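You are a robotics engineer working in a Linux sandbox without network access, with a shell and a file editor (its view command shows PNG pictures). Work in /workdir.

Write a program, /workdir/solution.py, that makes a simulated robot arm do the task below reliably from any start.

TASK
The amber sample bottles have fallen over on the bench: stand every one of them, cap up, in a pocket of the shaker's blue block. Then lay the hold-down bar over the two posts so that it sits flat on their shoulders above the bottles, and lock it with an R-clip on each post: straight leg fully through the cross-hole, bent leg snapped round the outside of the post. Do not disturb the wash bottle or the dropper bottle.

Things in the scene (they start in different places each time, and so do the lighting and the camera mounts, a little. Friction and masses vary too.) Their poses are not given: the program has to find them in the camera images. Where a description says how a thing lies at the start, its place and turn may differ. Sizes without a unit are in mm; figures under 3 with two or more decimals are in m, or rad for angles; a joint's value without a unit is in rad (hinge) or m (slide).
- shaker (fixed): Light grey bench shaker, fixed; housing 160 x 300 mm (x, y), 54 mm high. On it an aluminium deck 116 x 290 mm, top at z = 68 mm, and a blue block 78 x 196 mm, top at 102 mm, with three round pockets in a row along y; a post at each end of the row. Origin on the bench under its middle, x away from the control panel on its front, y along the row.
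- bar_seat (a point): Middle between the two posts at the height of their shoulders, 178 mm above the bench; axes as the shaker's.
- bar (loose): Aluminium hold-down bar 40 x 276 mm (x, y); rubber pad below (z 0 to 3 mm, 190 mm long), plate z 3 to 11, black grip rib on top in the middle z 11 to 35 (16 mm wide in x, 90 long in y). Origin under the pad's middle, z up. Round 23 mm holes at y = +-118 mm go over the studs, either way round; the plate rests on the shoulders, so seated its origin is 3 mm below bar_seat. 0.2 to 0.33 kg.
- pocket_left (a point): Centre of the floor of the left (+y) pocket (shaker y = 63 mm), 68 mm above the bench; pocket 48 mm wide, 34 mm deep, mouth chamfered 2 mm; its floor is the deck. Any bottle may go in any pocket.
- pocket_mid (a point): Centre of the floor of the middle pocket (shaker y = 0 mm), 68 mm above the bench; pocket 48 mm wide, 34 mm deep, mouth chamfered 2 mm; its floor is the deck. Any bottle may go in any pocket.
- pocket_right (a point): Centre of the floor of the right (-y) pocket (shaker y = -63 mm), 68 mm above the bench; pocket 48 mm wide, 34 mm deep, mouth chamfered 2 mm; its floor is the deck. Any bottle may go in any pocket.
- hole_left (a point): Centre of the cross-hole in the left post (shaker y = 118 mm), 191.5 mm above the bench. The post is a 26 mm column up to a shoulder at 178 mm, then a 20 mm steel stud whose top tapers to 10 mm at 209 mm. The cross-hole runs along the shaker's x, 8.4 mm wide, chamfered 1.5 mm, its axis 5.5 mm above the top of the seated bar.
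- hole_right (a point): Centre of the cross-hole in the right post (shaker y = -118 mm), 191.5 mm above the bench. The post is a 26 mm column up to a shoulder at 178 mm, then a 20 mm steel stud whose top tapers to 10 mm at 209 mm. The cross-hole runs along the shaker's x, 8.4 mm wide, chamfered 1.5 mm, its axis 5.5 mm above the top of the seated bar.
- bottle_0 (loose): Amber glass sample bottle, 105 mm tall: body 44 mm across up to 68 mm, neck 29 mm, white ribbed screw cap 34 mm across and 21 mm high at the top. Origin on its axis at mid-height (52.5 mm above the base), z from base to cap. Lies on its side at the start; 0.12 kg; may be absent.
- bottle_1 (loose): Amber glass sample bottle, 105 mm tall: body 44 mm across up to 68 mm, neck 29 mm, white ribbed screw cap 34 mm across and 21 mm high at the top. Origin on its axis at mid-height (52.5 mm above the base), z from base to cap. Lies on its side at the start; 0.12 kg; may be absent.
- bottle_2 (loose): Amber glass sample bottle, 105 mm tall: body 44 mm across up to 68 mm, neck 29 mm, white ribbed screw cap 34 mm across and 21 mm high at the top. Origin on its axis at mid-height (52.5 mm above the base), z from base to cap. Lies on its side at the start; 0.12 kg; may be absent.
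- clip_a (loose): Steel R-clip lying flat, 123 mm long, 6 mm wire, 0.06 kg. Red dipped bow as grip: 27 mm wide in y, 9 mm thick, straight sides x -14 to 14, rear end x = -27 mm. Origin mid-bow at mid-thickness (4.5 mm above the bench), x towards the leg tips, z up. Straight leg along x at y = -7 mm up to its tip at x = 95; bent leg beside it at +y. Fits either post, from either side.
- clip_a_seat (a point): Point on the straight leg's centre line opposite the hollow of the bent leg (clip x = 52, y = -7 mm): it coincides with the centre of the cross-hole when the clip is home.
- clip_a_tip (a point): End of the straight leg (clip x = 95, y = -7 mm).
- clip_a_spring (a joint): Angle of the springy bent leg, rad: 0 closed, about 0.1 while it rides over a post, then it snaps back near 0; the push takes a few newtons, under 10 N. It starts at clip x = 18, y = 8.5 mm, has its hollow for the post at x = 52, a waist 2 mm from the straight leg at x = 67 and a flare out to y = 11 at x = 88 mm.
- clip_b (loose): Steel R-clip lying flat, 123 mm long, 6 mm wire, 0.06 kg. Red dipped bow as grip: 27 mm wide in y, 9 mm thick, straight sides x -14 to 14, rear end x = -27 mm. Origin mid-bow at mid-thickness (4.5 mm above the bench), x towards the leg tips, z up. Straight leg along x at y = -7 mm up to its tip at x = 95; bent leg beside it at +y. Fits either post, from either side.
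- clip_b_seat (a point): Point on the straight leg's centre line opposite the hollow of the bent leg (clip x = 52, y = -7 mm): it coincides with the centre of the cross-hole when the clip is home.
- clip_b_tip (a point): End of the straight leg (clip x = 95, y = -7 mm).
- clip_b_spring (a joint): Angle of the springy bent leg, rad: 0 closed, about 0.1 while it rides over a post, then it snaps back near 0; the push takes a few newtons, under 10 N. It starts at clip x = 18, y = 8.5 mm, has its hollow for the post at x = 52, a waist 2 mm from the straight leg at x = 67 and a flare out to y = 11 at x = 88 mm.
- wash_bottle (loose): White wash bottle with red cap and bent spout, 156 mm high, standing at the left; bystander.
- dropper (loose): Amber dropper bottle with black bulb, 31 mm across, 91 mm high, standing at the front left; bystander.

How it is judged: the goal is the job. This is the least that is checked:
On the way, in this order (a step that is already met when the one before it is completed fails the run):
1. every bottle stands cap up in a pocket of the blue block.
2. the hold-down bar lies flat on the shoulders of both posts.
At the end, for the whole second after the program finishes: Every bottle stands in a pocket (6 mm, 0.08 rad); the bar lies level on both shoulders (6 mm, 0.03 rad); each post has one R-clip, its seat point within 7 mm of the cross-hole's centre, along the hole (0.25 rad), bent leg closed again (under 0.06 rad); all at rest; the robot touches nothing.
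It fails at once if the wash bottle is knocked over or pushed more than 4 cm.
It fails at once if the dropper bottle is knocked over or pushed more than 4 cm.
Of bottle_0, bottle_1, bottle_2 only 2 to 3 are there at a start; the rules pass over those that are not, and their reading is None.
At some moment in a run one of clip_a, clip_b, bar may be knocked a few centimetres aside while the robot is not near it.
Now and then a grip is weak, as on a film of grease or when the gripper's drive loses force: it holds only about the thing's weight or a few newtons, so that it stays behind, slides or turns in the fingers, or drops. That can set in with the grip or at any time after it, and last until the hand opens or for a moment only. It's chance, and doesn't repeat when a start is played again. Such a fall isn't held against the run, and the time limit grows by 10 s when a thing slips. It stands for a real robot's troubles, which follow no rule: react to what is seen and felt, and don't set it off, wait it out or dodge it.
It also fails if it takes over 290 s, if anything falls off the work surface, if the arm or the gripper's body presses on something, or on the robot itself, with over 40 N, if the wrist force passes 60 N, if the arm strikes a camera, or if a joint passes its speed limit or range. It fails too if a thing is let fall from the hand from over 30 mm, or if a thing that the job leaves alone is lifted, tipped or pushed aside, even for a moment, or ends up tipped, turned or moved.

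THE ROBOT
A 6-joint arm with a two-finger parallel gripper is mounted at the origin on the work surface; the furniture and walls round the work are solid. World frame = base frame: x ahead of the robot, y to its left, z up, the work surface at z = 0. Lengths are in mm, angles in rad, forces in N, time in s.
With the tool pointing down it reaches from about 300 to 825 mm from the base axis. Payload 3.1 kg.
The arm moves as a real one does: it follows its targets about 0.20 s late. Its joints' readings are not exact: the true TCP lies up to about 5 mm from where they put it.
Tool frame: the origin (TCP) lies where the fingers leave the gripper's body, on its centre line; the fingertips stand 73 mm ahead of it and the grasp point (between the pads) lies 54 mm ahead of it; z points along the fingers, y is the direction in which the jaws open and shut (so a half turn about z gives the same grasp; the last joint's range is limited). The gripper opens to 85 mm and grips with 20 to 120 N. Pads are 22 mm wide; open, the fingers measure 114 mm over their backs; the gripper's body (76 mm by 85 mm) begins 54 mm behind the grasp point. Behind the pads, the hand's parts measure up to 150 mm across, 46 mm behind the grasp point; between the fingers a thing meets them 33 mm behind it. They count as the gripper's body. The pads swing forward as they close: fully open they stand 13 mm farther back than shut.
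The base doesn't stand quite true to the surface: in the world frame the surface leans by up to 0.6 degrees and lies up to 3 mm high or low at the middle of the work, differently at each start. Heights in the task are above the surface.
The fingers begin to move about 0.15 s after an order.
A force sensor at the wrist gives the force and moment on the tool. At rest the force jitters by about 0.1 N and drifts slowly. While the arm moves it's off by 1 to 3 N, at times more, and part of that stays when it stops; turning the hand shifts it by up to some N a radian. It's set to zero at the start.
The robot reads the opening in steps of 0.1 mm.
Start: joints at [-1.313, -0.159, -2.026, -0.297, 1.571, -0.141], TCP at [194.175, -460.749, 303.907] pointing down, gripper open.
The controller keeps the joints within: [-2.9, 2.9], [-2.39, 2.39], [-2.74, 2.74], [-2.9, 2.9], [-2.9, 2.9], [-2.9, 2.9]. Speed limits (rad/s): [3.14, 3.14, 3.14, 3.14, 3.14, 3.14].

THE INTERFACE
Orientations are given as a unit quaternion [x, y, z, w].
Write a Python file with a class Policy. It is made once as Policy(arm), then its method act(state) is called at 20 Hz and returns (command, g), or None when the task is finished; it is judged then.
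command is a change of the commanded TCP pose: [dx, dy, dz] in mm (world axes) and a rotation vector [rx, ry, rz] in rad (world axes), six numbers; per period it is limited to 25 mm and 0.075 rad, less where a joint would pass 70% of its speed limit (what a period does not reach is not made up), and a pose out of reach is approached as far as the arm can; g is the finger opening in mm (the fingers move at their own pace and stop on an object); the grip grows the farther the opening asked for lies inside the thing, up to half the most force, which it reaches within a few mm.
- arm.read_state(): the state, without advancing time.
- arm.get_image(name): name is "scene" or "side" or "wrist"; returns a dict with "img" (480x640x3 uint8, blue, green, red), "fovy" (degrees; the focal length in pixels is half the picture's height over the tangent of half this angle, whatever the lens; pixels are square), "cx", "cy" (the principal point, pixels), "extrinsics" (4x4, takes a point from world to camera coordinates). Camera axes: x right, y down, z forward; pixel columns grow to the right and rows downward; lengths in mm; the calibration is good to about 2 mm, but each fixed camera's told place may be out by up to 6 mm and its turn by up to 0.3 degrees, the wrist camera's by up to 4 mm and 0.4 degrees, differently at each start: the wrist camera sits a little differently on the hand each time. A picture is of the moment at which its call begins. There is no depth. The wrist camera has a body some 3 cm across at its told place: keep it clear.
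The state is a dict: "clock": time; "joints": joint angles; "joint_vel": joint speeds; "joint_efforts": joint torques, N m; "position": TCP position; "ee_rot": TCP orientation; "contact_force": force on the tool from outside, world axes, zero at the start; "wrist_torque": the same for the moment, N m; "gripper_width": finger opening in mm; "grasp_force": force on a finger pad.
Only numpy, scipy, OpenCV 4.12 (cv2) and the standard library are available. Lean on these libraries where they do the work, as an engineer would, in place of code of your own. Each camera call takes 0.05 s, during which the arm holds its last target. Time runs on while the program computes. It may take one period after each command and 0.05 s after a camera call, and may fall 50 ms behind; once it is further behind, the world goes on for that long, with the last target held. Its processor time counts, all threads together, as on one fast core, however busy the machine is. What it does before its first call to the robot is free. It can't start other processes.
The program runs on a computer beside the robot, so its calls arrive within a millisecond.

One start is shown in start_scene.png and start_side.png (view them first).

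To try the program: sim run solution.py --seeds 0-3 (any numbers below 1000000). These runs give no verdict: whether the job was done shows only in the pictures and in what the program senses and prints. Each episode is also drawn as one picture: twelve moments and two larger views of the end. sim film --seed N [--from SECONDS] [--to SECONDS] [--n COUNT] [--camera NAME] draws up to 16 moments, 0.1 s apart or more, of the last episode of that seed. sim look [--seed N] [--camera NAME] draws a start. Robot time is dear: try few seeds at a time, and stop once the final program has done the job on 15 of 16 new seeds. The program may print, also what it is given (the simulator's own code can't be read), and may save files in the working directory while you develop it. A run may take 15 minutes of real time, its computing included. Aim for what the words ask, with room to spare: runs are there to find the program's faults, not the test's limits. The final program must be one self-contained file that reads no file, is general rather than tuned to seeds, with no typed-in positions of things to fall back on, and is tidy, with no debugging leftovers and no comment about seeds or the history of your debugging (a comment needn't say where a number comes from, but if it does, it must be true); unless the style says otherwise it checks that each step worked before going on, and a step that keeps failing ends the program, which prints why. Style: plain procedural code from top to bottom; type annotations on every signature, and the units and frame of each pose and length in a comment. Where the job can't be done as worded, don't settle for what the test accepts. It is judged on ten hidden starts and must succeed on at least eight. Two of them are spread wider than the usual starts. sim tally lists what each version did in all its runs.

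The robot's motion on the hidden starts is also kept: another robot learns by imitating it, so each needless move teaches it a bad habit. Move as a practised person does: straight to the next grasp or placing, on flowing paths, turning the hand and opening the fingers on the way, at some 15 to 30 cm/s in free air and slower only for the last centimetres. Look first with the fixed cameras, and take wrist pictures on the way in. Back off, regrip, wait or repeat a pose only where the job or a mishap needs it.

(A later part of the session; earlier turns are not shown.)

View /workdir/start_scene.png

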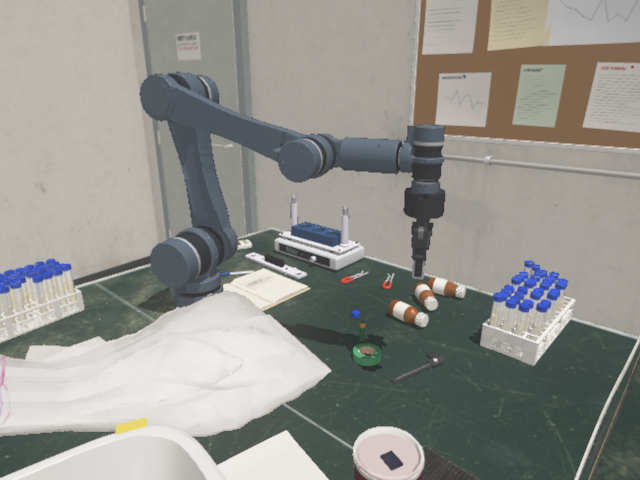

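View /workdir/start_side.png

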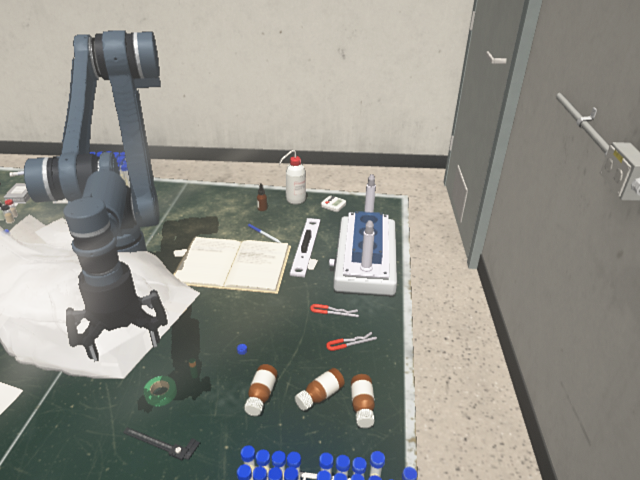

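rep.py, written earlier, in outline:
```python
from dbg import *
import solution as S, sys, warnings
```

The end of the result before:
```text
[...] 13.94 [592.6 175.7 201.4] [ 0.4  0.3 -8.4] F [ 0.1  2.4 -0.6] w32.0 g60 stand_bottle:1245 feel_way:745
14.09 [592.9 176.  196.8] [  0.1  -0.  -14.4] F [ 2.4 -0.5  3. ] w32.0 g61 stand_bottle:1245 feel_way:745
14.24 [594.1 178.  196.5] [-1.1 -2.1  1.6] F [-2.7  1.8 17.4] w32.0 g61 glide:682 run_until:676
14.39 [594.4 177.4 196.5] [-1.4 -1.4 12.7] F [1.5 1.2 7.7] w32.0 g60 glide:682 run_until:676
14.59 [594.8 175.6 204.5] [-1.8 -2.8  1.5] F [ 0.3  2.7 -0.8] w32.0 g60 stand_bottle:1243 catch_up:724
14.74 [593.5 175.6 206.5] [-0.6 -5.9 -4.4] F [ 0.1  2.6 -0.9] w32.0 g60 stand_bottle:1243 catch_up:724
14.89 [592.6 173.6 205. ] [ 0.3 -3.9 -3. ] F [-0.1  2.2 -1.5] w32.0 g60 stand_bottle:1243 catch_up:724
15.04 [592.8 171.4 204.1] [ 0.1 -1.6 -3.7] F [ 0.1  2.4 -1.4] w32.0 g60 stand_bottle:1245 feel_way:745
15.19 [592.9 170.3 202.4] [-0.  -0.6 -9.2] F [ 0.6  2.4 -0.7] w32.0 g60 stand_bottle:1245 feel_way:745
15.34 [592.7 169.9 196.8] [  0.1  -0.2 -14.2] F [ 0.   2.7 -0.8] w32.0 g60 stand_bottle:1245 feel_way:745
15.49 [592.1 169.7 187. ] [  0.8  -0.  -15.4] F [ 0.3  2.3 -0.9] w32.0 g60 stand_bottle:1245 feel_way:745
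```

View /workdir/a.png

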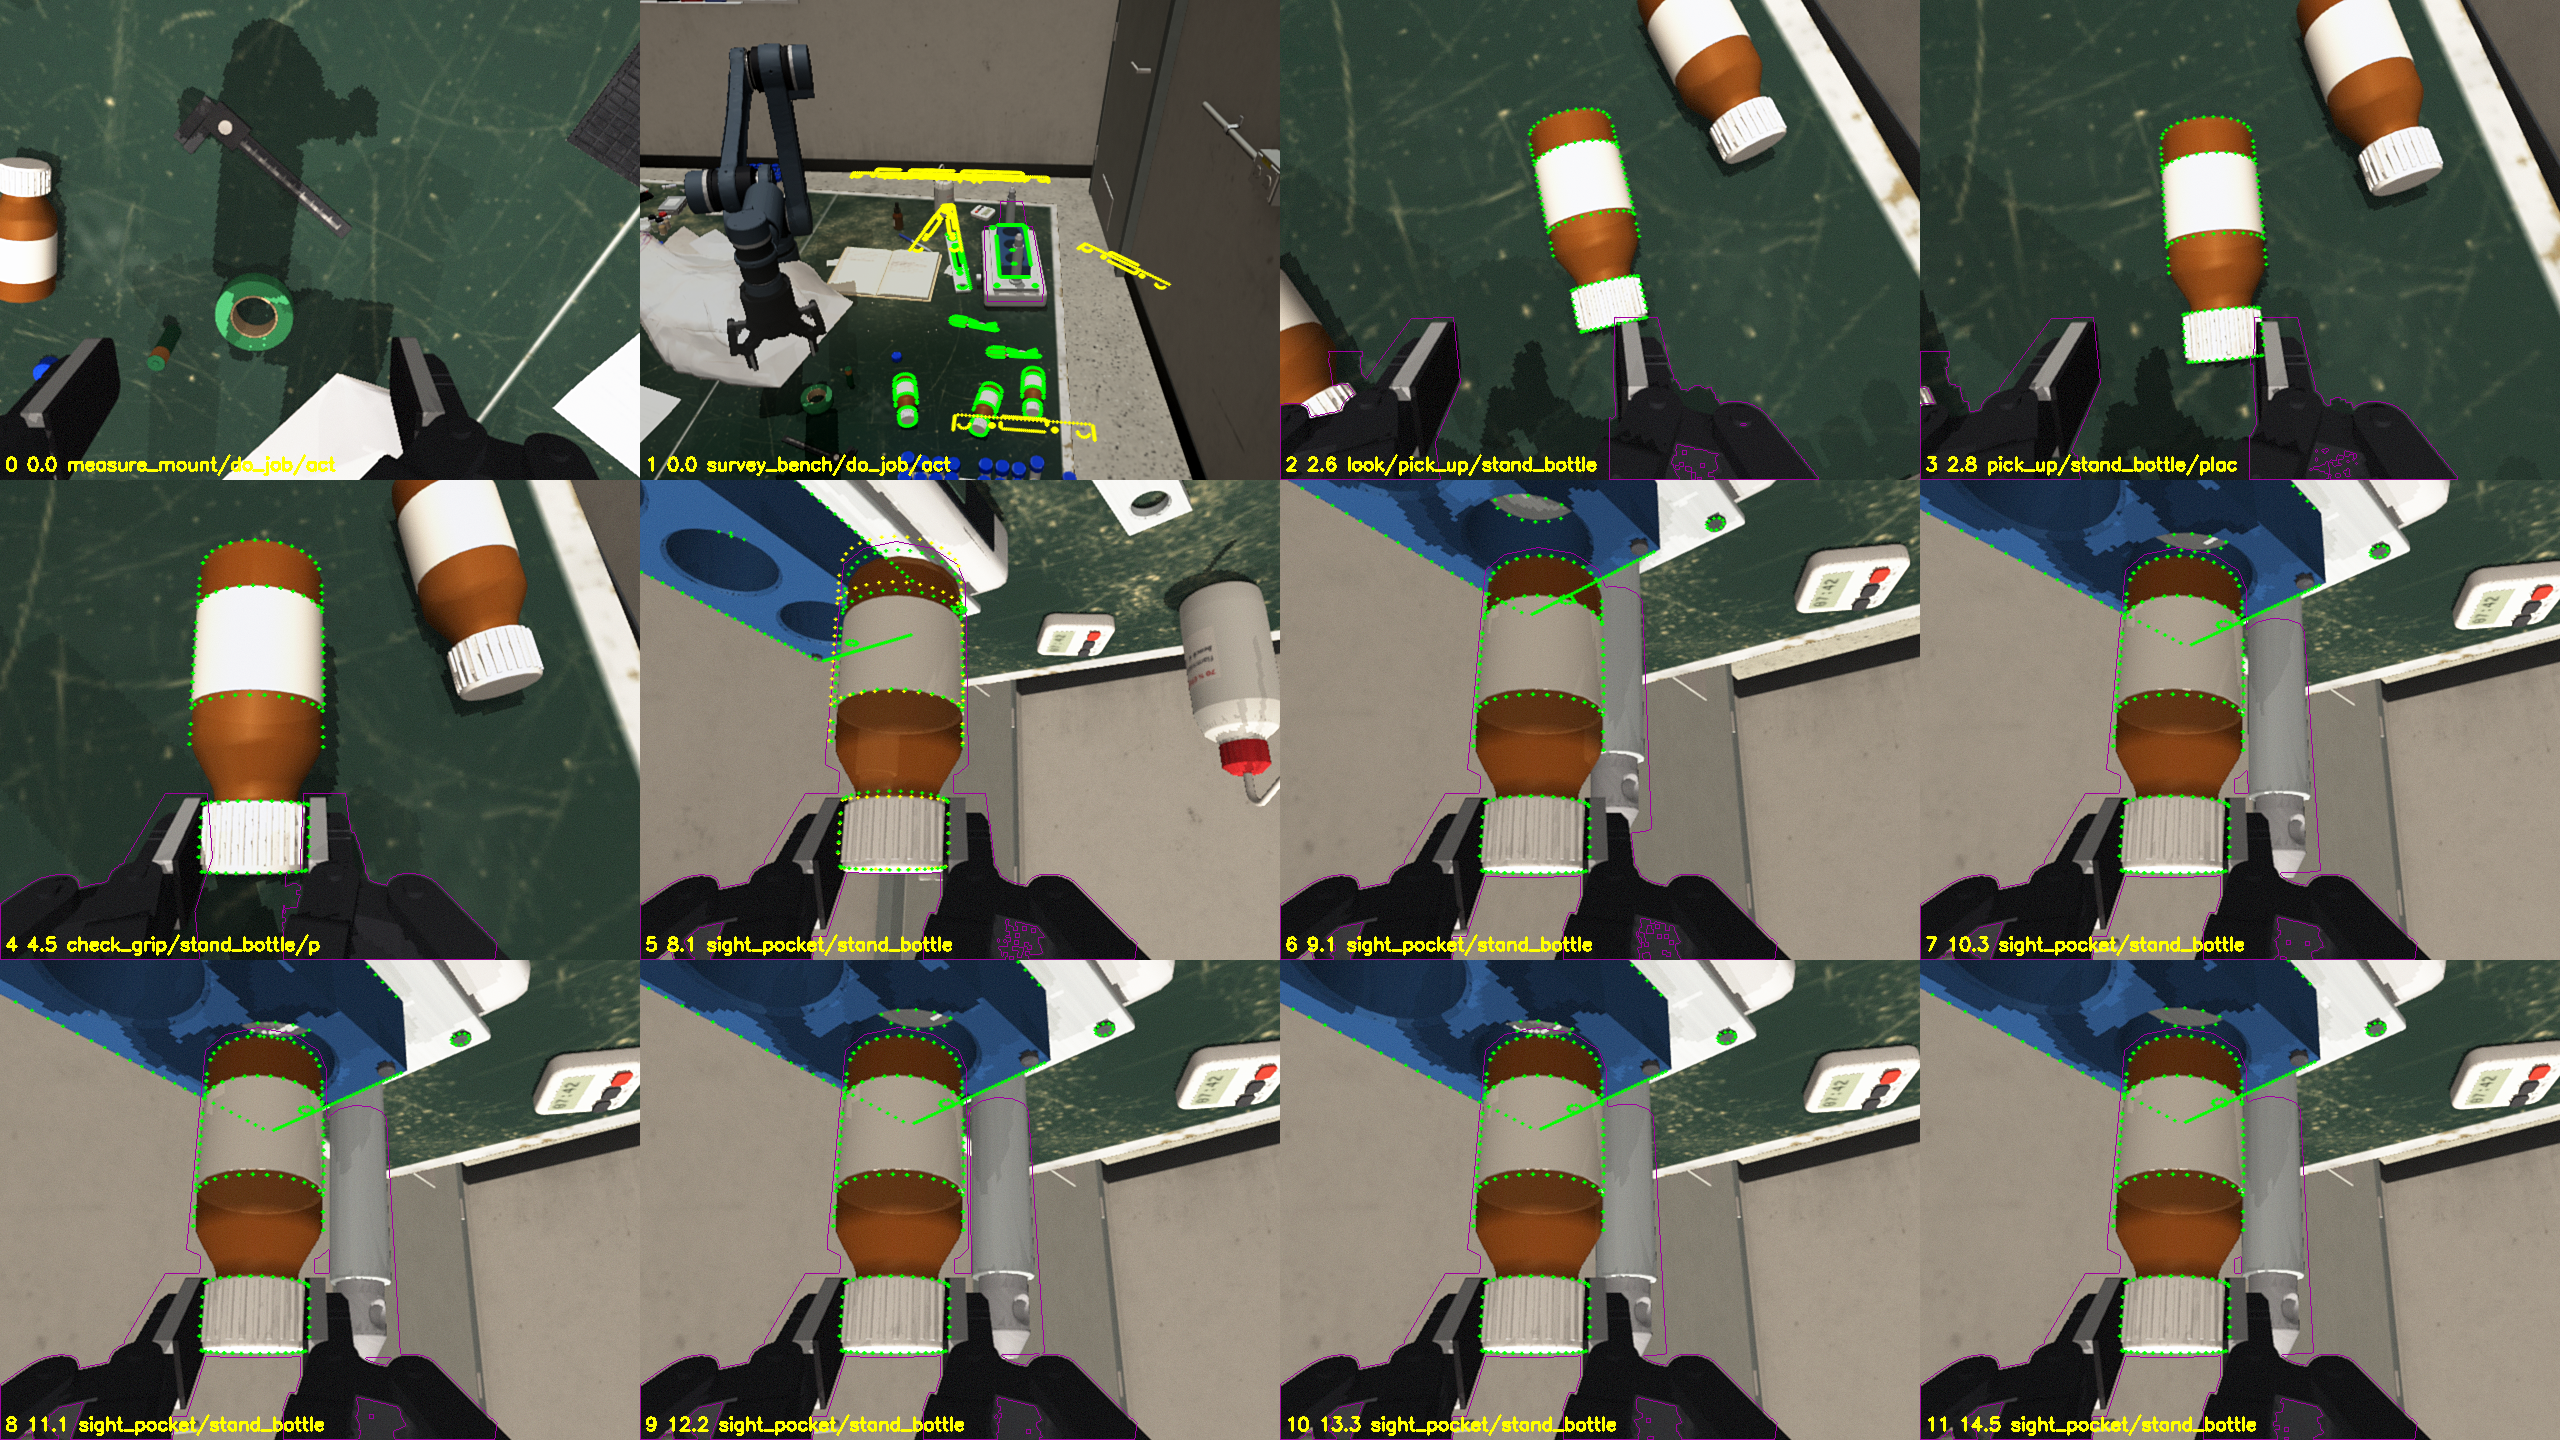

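```bash
cd /workdir && cat > t23.py <<'E'
import sys,glob; sys.argv=['x','a3deb']
from rep import *
print([(round(L['views'][f[0]][0],1),show(f[4])[:4].round(1).tolist(),round(f[5],2)) for f in L['fits'] if f[2].startswith('measure_sh')])
print([(round(s[0]['clock'],2),round(s[0]['grasp_force'])) for s,g in zip(L['st'],L['grip']) if g and s[0]['grasp_force']<50])
for i in (4,6,7,9):
    x=[f for f in L['fits'] if f[0]==i and f[1]=='bottle_outline'][0];v=V(i);v.hidden=np.unpackbits(x[6]).reshape(480,640);h=np.linalg.inv(v.hand)
    for a in (-4,0,4):
        p,q=S.fit(v,S.bottle_outline,x[4]@S.pose_at(S.Z*95,0,np.radians(a))@S.pose_at(S.Z*-95),(6,1.5,3,.01,.06,1e-4),(8,4,2,2));print(i,a,show(h@p).round(1),S.carry_points(h@p,S.Z*95).round(1),round(q,2))
    for x in [f for f in L['fits'] if f[0]==i and f[1]=='shaker_outline']:
        v.hidden=np.unpackbits(x[6]).reshape(480,640);p,q=S.fit(v,S.shaker_outline,x[4],(5,5,5,.004,.004,.02),(8,4,2,2));print('   shaker',show(p),round(q,2))
E
python3 t23.py; python3 rep.py a3deb s 15.5 17 | cut -c1-120 | awk 'NR%2==0';python3 rep.py a3deb f 16 18
```

```text
[(8.1, [600.6, 116.1, -7.4, 2.4], 0.95), (9.1, [600.6, 116.6, -7.3, 2.3], 0.72), (10.3, [600.8, 116.8, -7.1, 2.3], 0.75), (11.1, [600.6, 116.7, -7.0, 2.3], 0.72), (12.2, [600.4, 116.5, -6.8, 2.3], 0.74), (13.3, [600.3, 116.3, -6.7, 2.3], 0.8), (14.5, [600.0, 116.0, -6.6, 2.3], 0.79), (25.5, [599.6, 113.1, -6.2, 2.3], 0.86), (42.4, [599.1, 113.6, -6.2, 2.3], 0.81), (49.2, [599.1, 114.1, -6.1, 2.2], 0.96), (56.5, [599.2, 113.1, -6.1, 2.1], 1.0), (57.2, [599.3, 112.3, -6.1, 2.0], 1.0), (64.5, [599.9, 114.6, -6.1, 2.0], 1.0), (65.2, [599.7, 115.1, -6.1, 2.0], 0.86)]
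[]
4 -4 [  77.8   -0.4   60.  -180.   -54.3  179.8] [ 0.7 -0.1  4.5] 0.69
4 0 [  78.5   -0.3   60.3 -179.9  -56.2  179.8] [-0.4 -0.   7.5] 0.81
4 4 [  78.7   -0.3   60.3 -179.9  -56.5  179.8] [-0.5 -0.   7.8] 0.81
6 -4 [  71.5   -0.2   70.2 -180.   -49.5  179.9] [-0.7 -0.   8.5] 0.54
6 0 [  72.    -0.1   69.3 -180.   -50.6  179.9] [-1.4  0.1  9. ] 0.62
6 4 [  72.4   -0.3   70.2 -180.   -51.9  179.9] [-2.3 -0.1 11.5] 0.61
   shaker [598.49 114.6   -5.54   2.19   0.09  -0.05] 0.85
7 -4 [  71.4   -0.2   70.4 -180.   -49.2  179.9] [-0.5 -0.   8.3] 0.66
7 0 [  72.    -0.1   69.4 -180.   -50.6  180. ] [-1.5 -0.1  9.1] 0.72
7 4 [  72.4   -0.1   70.4 -180.   -51.7 -180. ] [-2.1 -0.2 11.5] 0.66
   shaker [599.29 115.37  -5.98   2.23   0.07  -0.05] 0.85
9 -4 [  71.1   -0.1   71.  -180.   -48.   180. ] [ 0.4 -0.1  7.5] 0.68
9 0 [  72.    -0.1   69.3 -180.   -50.6  179.9] [-1.5  0.   9.1] 0.7
9 4 [  72.4   -0.1   70.3 -180.   -51.8 -180. ] [-2.2 -0.2 11.5] 0.68
   shaker [599.17 115.25  -5.91   2.2    0.1   -0.07] 0.85
15.59 [591.3 169.8 179.2] [  1.6  -0.1 -13.6] F [ 0.3  2.1 -0.6] w32.0 g60 stand_bottle:1245 feel_way:745
15.69 [591.6 169.7 172.6] [  1.3  -0.  -11.2] F [ 0.5  1.7 -1.2] w32.0 g60 stand_bottle:1245 feel_way:745
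15.79 [592.1 169.7 167.2] [ 0.8  0.  -7.1] F [ 0.2  2.3 -0.9] w32.0 g60 stand_bottle:1245 feel_way:745
15.89 [592.4 169.7 163.1] [ 0.5  0.  -3.1] F [ 0.3  2.4 -0.9] w32.0 g60 stand_bottle:1245 feel_way:745
15.99 [593. 170. 163.] [-0.1 -0.3 -2.9] F [-0.9  2.   4.6] w32.0 g60 stand_bottle:1245 feel_way:745
16.09 [593.2 170.2 163. ] [-0.3 -0.5 -2.9] F [-0.6  1.6  6. ] w32.0 g60 stand_bottle:1245 feel_way:745
16.19 [593.2 170.  162.9] [-0.3 -0.3 -2.9] F [-0.4  1.6  5.6] w32.0 g60 stand_bottle:1245 feel_way:745
16.29 [593.2 170.1 162.9] [-0.3 -0.4 -2.8] F [-0.4  1.5  6. ] w32.0 g60 stand_bottle:1245 feel_way:745
16.39 [593.2 170.2 162.9] [-0.3 -0.4 -2.8] F [-0.3  1.5  6. ] w32.0 g60 stand_bottle:1245 feel_way:745
16.49 [593.2 170.2 162.9] [-0.3 -0.4 -2.9] F [-0.3  1.5  6. ] w32.0 g60 stand_bottle:1251 let_go:764
16.59 [593.2 170.2 162.9] [-0.3 -0.4 -2.9] F [-0.3  1.6  6. ] w32.0 g60 stand_bottle:1251 let_go:764
16.69 [593.3 169.4 161.4] [-1.  -0.5  0.1] F [-0.5  6.9 -1.4] w37.8 g0 glide:682 run_until:676
16.79 [593.3 169.4 161.1] [-5.2 -5.9  9.9] F [-0.1  3.3  1.2] w43.0 g0 glide:682 run_until:676
16.89 [592.8 168.3 161.6] [-11.  -12.8  23.6] F [ 0.6  2.6 -1. ] w43.0 g0 glide:682 run_until:676
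16.99 [589.6 164.3 168.5] [-13.9 -16.6  30.6] F [ 0.3  2.1 -0.7] w43.0 g0 glide:682 run_until:676
17.09 v12 pocket stands_in/look/stand_bottle q=0.63 [598.4 177.1  62.9   2.3   0.5  -0.1] d [ 0.8 -1.9  1.5 -0.   0.5 -0.1]
```

```bash
cd /workdir && cat > t24.py <<'E'
import sys,glob; sys.argv=['x','a3deb']
import rep
from rep import *
def scan(L,i,held):
    x=[f for f in L['fits'] if f[0]==i and f[1]=='bottle_outline'][0];v=V(i);v.hidden=np.unpackbits(x[6]).reshape(480,640)
    between=S.masked(S.replace(v,hidden=0*v.hidden),[S.carry_points(v.hand,S.box_corners((-90,90),(-23,23),(-20,100)))]).hidden
    amber=(S.colour_match(v.image[::2,::2],S.AMBER)>.5)&(between&(1-v.hidden))[::2,::2]
    return [round(S.amber_overlap(v,v.hand@held@S.pose_at(S.Z*95,0,np.radians(a))@S.pose_at(S.Z*-95),amber)*100) for a in range(-12,7)]
print(list(range(-12,7)))
for id in ('a3deb','80444','39c7c','87091','46122','788fa'):
  L=rep.L=pickle.load(open(f'd/r{id}.pkl','rb'));print(id)
  for x in L['fits']:
    if 'OVERLAP' in x[2]:
        w=L['views'][x[0]][2]
        if w.startswith('check'): held=np.linalg.inv(L['views'][x[0]][6])@x[4]
        if x[0] in (8,9,10,11) and id=='a3deb': continue
        s=scan(L,x[0],held);print(x[0],w[:5],'low' if held[0,2]>0 else 'HIGH',np.argmax(s)-12,s[np.argmax(s)],s[12], s if id=='a3deb' else '')
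E
python3 t24.py
```

```text
[-12, -11, -10, -9, -8, -7, -6, -5, -4, -3, -2, -1, 0, 1, 2, 3, 4, 5, 6]
a3deb
4 check HIGH -2 90 87 [63, 66, 68, 71, 73, 76, 79, 82, 85, 87, 90, 89, 87, 85, 84, 81, 78, 75, 73]
5 sight HIGH -9 88 70 [80, 83, 87, 88, 88, 87, 84, 82, 80, 78, 76, 73, 70, 68, 66, 64, 61, 59, 57]
6 sight HIGH -9 88 70 [80, 83, 86, 88, 88, 87, 84, 82, 80, 78, 76, 73, 70, 68, 66, 64, 61, 59, 58]
7 sight HIGH -9 88 71 [79, 83, 86, 88, 88, 87, 84, 82, 80, 78, 76, 73, 71, 68, 66, 64, 61, 59, 58]
16 check HIGH -2 87 87 [56, 60, 62, 65, 68, 72, 75, 78, 82, 85, 87, 87, 87, 85, 83, 80, 78, 75, 73]
17 sight HIGH -2 86 86 [56, 59, 61, 64, 67, 70, 74, 76, 80, 83, 86, 86, 86, 86, 84, 80, 78, 75, 73]
18 sight HIGH -2 86 86 [56, 59, 61, 64, 67, 70, 74, 76, 80, 83, 86, 86, 86, 86, 84, 80, 78, 75, 73]
26 check low 0 88 88 [28, 35, 41, 45, 52, 56, 63, 69, 72, 74, 79, 85, 88, 76, 73, 67, 63, 61, 57]
27 sight low 0 43 43 [14, 17, 20, 22, 25, 27, 30, 33, 35, 36, 38, 41, 43, 39, 38, 37, 35, 34, 32]
28 sight low 0 86 86 [28, 35, 41, 45, 52, 56, 62, 68, 72, 74, 78, 83, 86, 78, 74, 68, 64, 62, 58]
80444
4 check low 0 90 90 
5 sight low 0 91 91 
6 sight low 0 91 91 
7 sight low 0 91 91 
12 check HIGH -1 84 84 
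13 sight HIGH -12 86 59 
14 sight HIGH -12 65 48 
39c7c
4 check low -1 85 82 
5 sight low 0 83 83 
6 sight low -1 83 83 
11 check low -1 84 80 
12 sight low 0 43 43 
13 sight low 0 86 86 
87091
5 check low -1 77 76 
6 sight low 0 86 86 
7 sight low 0 85 85 
8 sight low -1 86 86 
14 check HIGH -2 89 88 
15 sight HIGH -2 88 88 
16 sight HIGH -1 67 66 
46122
4 check low 0 84 84 
5 sight low 0 85 85 
6 sight low 0 85 85 
11 check HIGH -1 88 88 
12 sight HIGH -1 88 88 
13 sight HIGH -1 87 86 
14 sight HIGH -1 66 66 
788fa
4 check low -1 83 83 
5 sight low -1 88 88 
6 sight low -1 87 87 
11 check low 0 83 83 
12 sight low 0 85 85 
13 sight low 0 84 84 
18 check low -1 71 70 
19 sight low -1 45 45 
20 sight low 0 85 85
```

```bash
cd /workdir && python3 rep.py a3deb s 4.2 8.2 | cut -c1-120 | awk 'NR%3==0'; python3 rep.py a3deb c | head -4; python3 rep.py 80444 f 11 20 | grep -v "e find_held" | cut -c1-150;  python3 rep.py 80444 s 11.5 18.5 | cut -c1-120 | awk 'NR%3==0'; python3 rep.py 80444 c | head -5;  python3 rep.py 80444 i 11 20
```

View /workdir/a.png

```text
4.34 [ 516.  -407.5   30.5] [ 2.9 -2.6 53.1] F [ 2.7  1.1 -2.5] w32.0 g60 stand_bottle:1229 run_until:676
4.49 [ 516.2 -407.7   57.6] [ 2.6  1.4 57.4] F [ 2.3  1.9 -1.5] w32.0 g60 stand_bottle:1231 run_until:676
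4.69 [ 517.1 -406.6   95.9] [ 1.3  8.3 31.9] F [ 3.   1.6 -2. ] w32.0 g60 stand_bottle:1231 run_until:676
4.84 [ 518.8 -403.6  119.4] [-0.9 17.1 10.5] F [3.1 1.3 0.9] w32.0 g60 stand_bottle:1231 run_until:676
4.99 [ 518.5 -393.4  126.2] [-1.1 22.4  6.6] F [ 3.6  1.2 -0.9] w32.0 g60 stand_bottle:1231 run_until:676
5.14 [ 518.4 -380.1  130.1] [-1.7 27.6  6.1] F [ 2.5  0.5 -0.7] w32.0 g60 stand_bottle:1231 run_until:676
5.29 [ 517.9 -363.4  133.4] [-2.  32.3  6.7] F [ 2.8  0.6 -2. ] w32.0 g60 stand_bottle:1231 run_until:676
5.44 [ 517.2 -343.6  137.1] [-2.3 36.4  7.3] F [ 3.   0.7 -1.1] w32.0 g60 stand_bottle:1231 run_until:676
5.59 [ 516.4 -321.   141.3] [-2.5 39.7  7.9] F [ 3.6 -0.  -0.6] w32.0 g60 stand_bottle:1231 run_until:676
5.74 [ 515.5 -296.   145.9] [-2.6 42.4  8.4] F [ 2.5 -0.4 -0.8] w32.0 g60 stand_bottle:1231 run_until:676
5.89 [ 514.9 -269.4  151.4] [-3.2 44.9  8.3] F [ 2.5 -0.2 -1.7] w32.0 g60 stand_bottle:1231 run_until:676
6.04 [ 514.6 -241.5  157.7] [-4.1 47.2  7.5] F [ 1.9 -0.1 -0.1] w32.0 g60 stand_bottle:1231 run_until:676
6.19 [ 510.6 -209.7  157.9] [-1.2 46.2 12.9] F [ 2.  -0.1 -1.8] w32.0 g60 stand_bottle:1231 run_until:676
6.34 [ 510.3 -178.7  164. ] [-2.1 45.4 12.4] F [ 0.9 -1.3 -0.8] w32.0 g60 stand_bottle:1231 run_until:676
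6.49 [ 509.6 -146.5  169.5] [-2.6 43.3 12.4] F [ 0.1  0.2 -1.1] w32.0 g60 stand_bottle:1231 run_until:676
6.64 [ 508.4 -115.4  176.5] [-2.6 43.1 11. ] F [ 0.6 -0.8 -0.7] w32.0 g60 stand_bottle:1231 run_until:676
6.79 [506.6 -85.5 183. ] [-1.9 43.4 10.1] F [-0.7 -1.2 -0.7] w32.0 g60 stand_bottle:1231 run_until:676
6.94 [504.3 -55.  186.3] [-0.8 42.  12.1] F [ 0.8  0.1 -1.6] w32.0 g60 stand_bottle:1231 run_until:676
7.09 [506.2 -26.6 196.4] [-3.8 41.3  7.1] F [ 1.5 -0.2 -0.5] w32.0 g60 stand_bottle:1231 run_until:676
7.24 [503.3   2.4 200.4] [-1.8 38.3  7.8] F [-0.   0.8 -1.1] w32.0 g60 stand_bottle:1231 run_until:676
7.39 [502.7  29.2 205.5] [-2.2 35.4  7.1] F [ 0.1  1.  -1.1] w32.0 g60 stand_bottle:1231 run_until:676
7.54 [502.6  53.8 209.9] [-2.8 32.1  6.6] F [-1.4  1.6 -0.3] w32.0 g60 stand_bottle:1231 run_until:676
7.69 [502.8  76.1 213.6] [-3.7 26.1  5.9] F [0.  1.8 0.3] w32.0 g60 stand_bottle:1231 run_until:676
7.84 [502.8  95.  219. ] [-4.2 20.5  2.9] F [0.2 3.2 0.2] w32.0 g60 stand_bottle:1231 run_until:676
7.99 [502.1 110.1 222.6] [-4.  17.5  1.6] F [ 0.2  2.1 -0.6] w32.0 g60 stand_bottle:1231 run_until:676
8.14 [501.5 123.2 225.4] [-2.3 14.4  0.3] F [-0.   2.3 -0.7] w32.0 g60 stand_bottle:1240 catch_up:724
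8.8-9.5 room -8 at 9.5 ['stand_bottle:1243', 'catch_up:724']
10.0-10.3 room -14 at 10.0 ['stand_bottle:1248', 'glide:682', 'run_until:676']
10.9-11.4 room -14 at 11.0 ['stand_bottle:1248', 'glide:682', 'run_until:676']
11.9-12.5 room -13 at 12.1 ['stand_bottle:1248', 'glide:682', 'run_until:676']
11.82 v10 bottle sight_loose/look/pick_up q=0.80 [ 551.9 -274.3   19.2  -98.4   90.    -0.8] d [ 2.8 -0.4  0.4  0.  -0.  -1.4]
12.02 v11 bottle pick_up/stand_bottle/place_one q=0.70 [ 552.2 -275.2   22.3  -98.1   89.9   -0.6] d [-3.1  0.5  0.9  0.  -0.  -0.1]
13.67 v12 bottle OVERLAP held q=0.88 [  69.6    0.2   72.3 -179.9  -47.5 -179.9] d [ 0.4  0.6 -0.2 -0.  -0.5  0.2]
15.72 v13 bottle OVERLAP held q=0.72 [  62.9   -0.4   78.5 -179.9  -41.   180. ] d [ 9.1 -0.6  0.8  0.  -6.6 -0.2]
16.62 v14 bottle OVERLAP held q=0.66 [  55.6   -0.3   85.9 -179.9  -35.1  180. ] d [10.4  0.1 -0.8  0.  -5.8 -0. ]
16.62 v14 shaker measure_shaker/sight_pocket/st q=0.79 [595.7 132.   -1.4   0.3   0.   -0. ] d [ 1.6 -1.  -0.4  0.1  0.  -0. ]
19.12 v15 pocket stands_in/look/stand_bottle q=0.73 [595.9 133.6  65.2   0.3   0.8   0.5] d [ 0.2  1.5 -1.4  0.   0.8  0.5]
11.62 [ 548.9 -274.5  198.6] [ -4.9 -59.8 -67.4] F [-1.6 -9.6 -3.9] w52.0 g0 pick_up:1057 run_until:676
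11.77 [ 546.9 -310.8  157.5] [ -3.2 -47.6 -62.4] F [-1.4 -8.9 -4.1] w52.0 g0 pick_up:1057 run_until:676
11.97 [ 544.5 -344.9  108.6] [ -5.5 -23.9 -32.9] F [-1.4 -9.6 -4.4] w52.0 g0 glide:682 run_until:676
12.17 [ 540.8 -360.9   82.3] [ -1.8 -12.7 -20.3] F [-0.2 -9.3 -4.9] w52.0 g0 take_hold:1024 feel_way:745
12.32 [ 539.7 -368.8   71.5] [ -0.5  -5.2 -27.8] F [-0.5 -9.7 -2.8] w52.0 g0 take_hold:1024 feel_way:745
12.47 [ 539.1 -372.    53.4] [  0.1  -2.  -21.7] F [-0.8 -9.5 -4.4] w52.0 g0 take_hold:1024 feel_way:745
12.62 [ 540.7 -375.3   41.6] [ -1.5   1.2 -13. ] F [ -0.1 -10.1  -3.8] w52.0 g0 take_hold:1024 feel_way:745
12.77 [ 540.  -374.8   32.8] [-0.8  0.8 -4.1] F [-0.3 -9.9 -4.5] w52.0 g0 take_hold:1024 feel_way:745
12.92 [ 539.7 -374.6   30.2] [-0.5  0.6 -1.5] F [-0.3 -9.9 -3.8] w52.0 g0 take_hold:1026 close_on:753
13.07 [ 539.5 -374.4   29.3] [-0.3  0.3 -0.7] F [-0.4 -9.7 -3.8] w46.1 g0 take_hold:1026 close_on:753
13.22 [ 539.5 -374.3   29.3] [-0.3  0.3  1.2] F [ -1.1 -10.3  -2.2] w32.0 g60 stand_bottle:1227 lift:1081
13.37 [ 539.5 -374.3   29.2] [-0.3  0.3 23.1] F [-0.4 -9.8 -2.2] w32.0 g60 stand_bottle:1227 lift:1081
13.52 [ 535.9 -370.3   32.7] [ 3.3 -3.1 54. ] F [-1.  -8.9 -7.3] w32.0 g60 stand_bottle:1229 run_until:676
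13.67 [ 536.9 -371.6   61.1] [ 1.5  6.4 58. ] F [-0.3 -9.7 -4.9] w32.0 g60 stand_bottle:1231 run_until:676
13.87 [ 535.6 -370.1   99.8] [ 1.1 22.2 34.1] F [-1.1 -9.5 -7.7] w32.0 g59 stand_bottle:1231 run_until:676
14.02 [ 536.2 -360.1  124. ] [-1.7 37.  14.9] F [  0.5 -10.8  -4.8] w32.0 g59 stand_bottle:1231 run_until:676
14.17 [ 534.3 -339.4  133.3] [-2.7 47.4 11.9] F [ -0.6 -10.6  -4.7] w32.0 g59 stand_bottle:1231 run_until:676
14.32 [ 532.3 -312.   140.4] [-4.1 56.2 12.1] F [ 0.3 -9.7 -4. ] w32.0 g59 stand_bottle:1231 run_until:676
14.47 [ 529.9 -278.8  147.8] [-5.3 63.  12.9] F [  1.3 -10.9  -2.9] w32.0 g59 stand_bottle:1231 run_until:676
14.62 [ 527.1 -241.   155.7] [-6.4 67.7 13.5] F [  1.2 -10.8  -3.4] w32.0 g59 stand_bottle:1231 run_until:676
14.77 [ 523.8 -200.   164.1] [-7.2 70.5 13.9] F [  2.8 -10.9  -3.6] w31.7 g63 stand_bottle:1231 run_until:676
14.92 [ 520.4 -157.   172.9] [-7.8 71.2 14. ] F [ 1.4 -9.9 -1.8] w31.7 g63 stand_bottle:1231 run_until:676
15.07 [ 516.9 -113.2  181.6] [-8.2 69.7 13.8] F [  2.8 -10.1   0.6] w31.7 g63 stand_bottle:1231 run_until:676
15.22 [513.8 -67.7 190. ] [-8.7 64.1 13.5] F [  2.6 -10.1   0.1] w31.7 g63 stand_bottle:1231 run_until:676
15.37 [510.2 -22.7 198. ] [-8.5 55.  12.7] F [ 2.9 -6.1  1.4] w31.7 g63 stand_bottle:1231 run_until:676
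15.52 [506.7  14.9 208.8] [-7.9 48.2  8.2] F [ 2.4 -6.4  1.5] w31.7 g63 stand_bottle:1231 run_until:676
15.67 [503.1  48.3 215.9] [-6.5 39.1  6. ] F [ 2.9 -8.1  0.4] w31.7 g63 stand_bottle:1231 run_until:676
15.87 [499.3  82.2 222.6] [ 7.7 24.9  1.5] F [ 1.9 -6.4  1.2] w31.7 g63 stand_bottle:1240 catch_up:724
16.02 [500.7  99.8 221.7] [33.3 21.8  1.3] F [ 0.4 -6.4 -0.5] w31.7 g63 stand_bottle:1240 catch_up:724
16.17 [518.4 115.9 222.9] [46.7 13.6 -2.8] F [ 1.4 -5.7 -0.5] w31.7 g63 stand_bottle:1240 catch_up:724
16.32 [545.4 128.3 223.1] [41.9  6.6 -5.2] F [ 0.6 -6.6  1.9] w31.7 g63 stand_bottle:1240 catch_up:724
16.47 [570.6 137.  221. ] [20.9 -1.1 -3.5] F [ 2.3 -6.4  0.8] w31.7 g63 stand_bottle:1240 catch_up:724
16.62 [584.6 137.8 219.7] [ 7.  -2.  -2.7] F [ 3.2 -6.3  1.3] w31.7 g63 stand_bottle:1243 catch_up:724
16.82 [590.3 135.4 217.5] [ 2.2 -0.2 -5.3] F [ 2.  -6.9  1.7] w31.7 g63 stand_bottle:1243 catch_up:724
16.97 [591.  137.  209.8] [ 2.  -2.1  0.1] F [ 2.6 -7.3  0.7] w31.7 g63 stand_bottle:1243 catch_up:724
17.12 [592.3 135.1 207. ] [ 0.7 -0.2 -0.7] F [ 2.5 -7.1  1.3] w31.7 g63 stand_bottle:1245 feel_way:745
17.27 [592.9 134.4 206.3] [ 0.1  0.5 -8.7] F [ 2.6 -6.9  1.1] w31.7 g63 stand_bottle:1245 feel_way:745
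17.42 [593.6 134.8 204.9] [ -0.7   0.1 -18.2] F [ 2.6 -7.3  1.3] w31.7 g63 stand_bottle:1245 feel_way:745
17.57 [595.  135.1 197.1] [ -2.   -0.3 -20.8] F [ 2.8 -8.1  2.5] w31.7 g63 stand_bottle:1245 feel_way:745
17.72 [594.  135.  184.2] [ -1.1  -0.2 -14.9] F [ 2.8 -7.2  1.1] w31.7 g63 stand_bottle:1245 feel_way:745
17.87 [593.4 134.9 174.2] [-0.5 -0.1 -6.3] F [ 3.2 -7.1  0.5] w31.7 g63 stand_bottle:1245 feel_way:745
18.02 [593.6 134.9 170.7] [-0.6 -0.  -2.8] F [ 1.5 -7.3  5.1] w31.7 g63 stand_bottle:1245 feel_way:745
18.17 [594.  134.9 170.6] [-1.  -0.1 -2.7] F [ 1.1 -6.9  7.8] w31.7 g64 stand_bottle:1245 feel_way:745
18.32 [594.1 134.9 170.6] [-1.1 -0.  -2.7] F [ 1.  -6.7  8.5] w31.7 g64 stand_bottle:1245 feel_way:745
18.47 [594.  135.  170.6] [-1.  -0.1 -2.7] F [ 1.  -6.8  8.2] w31.7 g64 stand_bottle:1245 feel_way:745
3.3-3.5 room 8 at 3.4 ['stand_bottle:1225', 'pick_up:1071', 'take_hold:1026', 'close_on:753']
7.5-7.8 room 6 at 7.8 ['stand_bottle:1243', 'catch_up:724']
16.6-17.0 room -2 at 17.0 ['stand_bottle:1243', 'catch_up:724']
25.2-25.2 room 7 at 25.2 ['lock_post:1431', 'thread_clip:1374', 'pick_up:1056', 'travel:1006', 'run_until:676']
31.3-31.9 room 2 at 31.9 ['lock_post:1431', 'thread_clip:1399', 'catch_up:724']
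```

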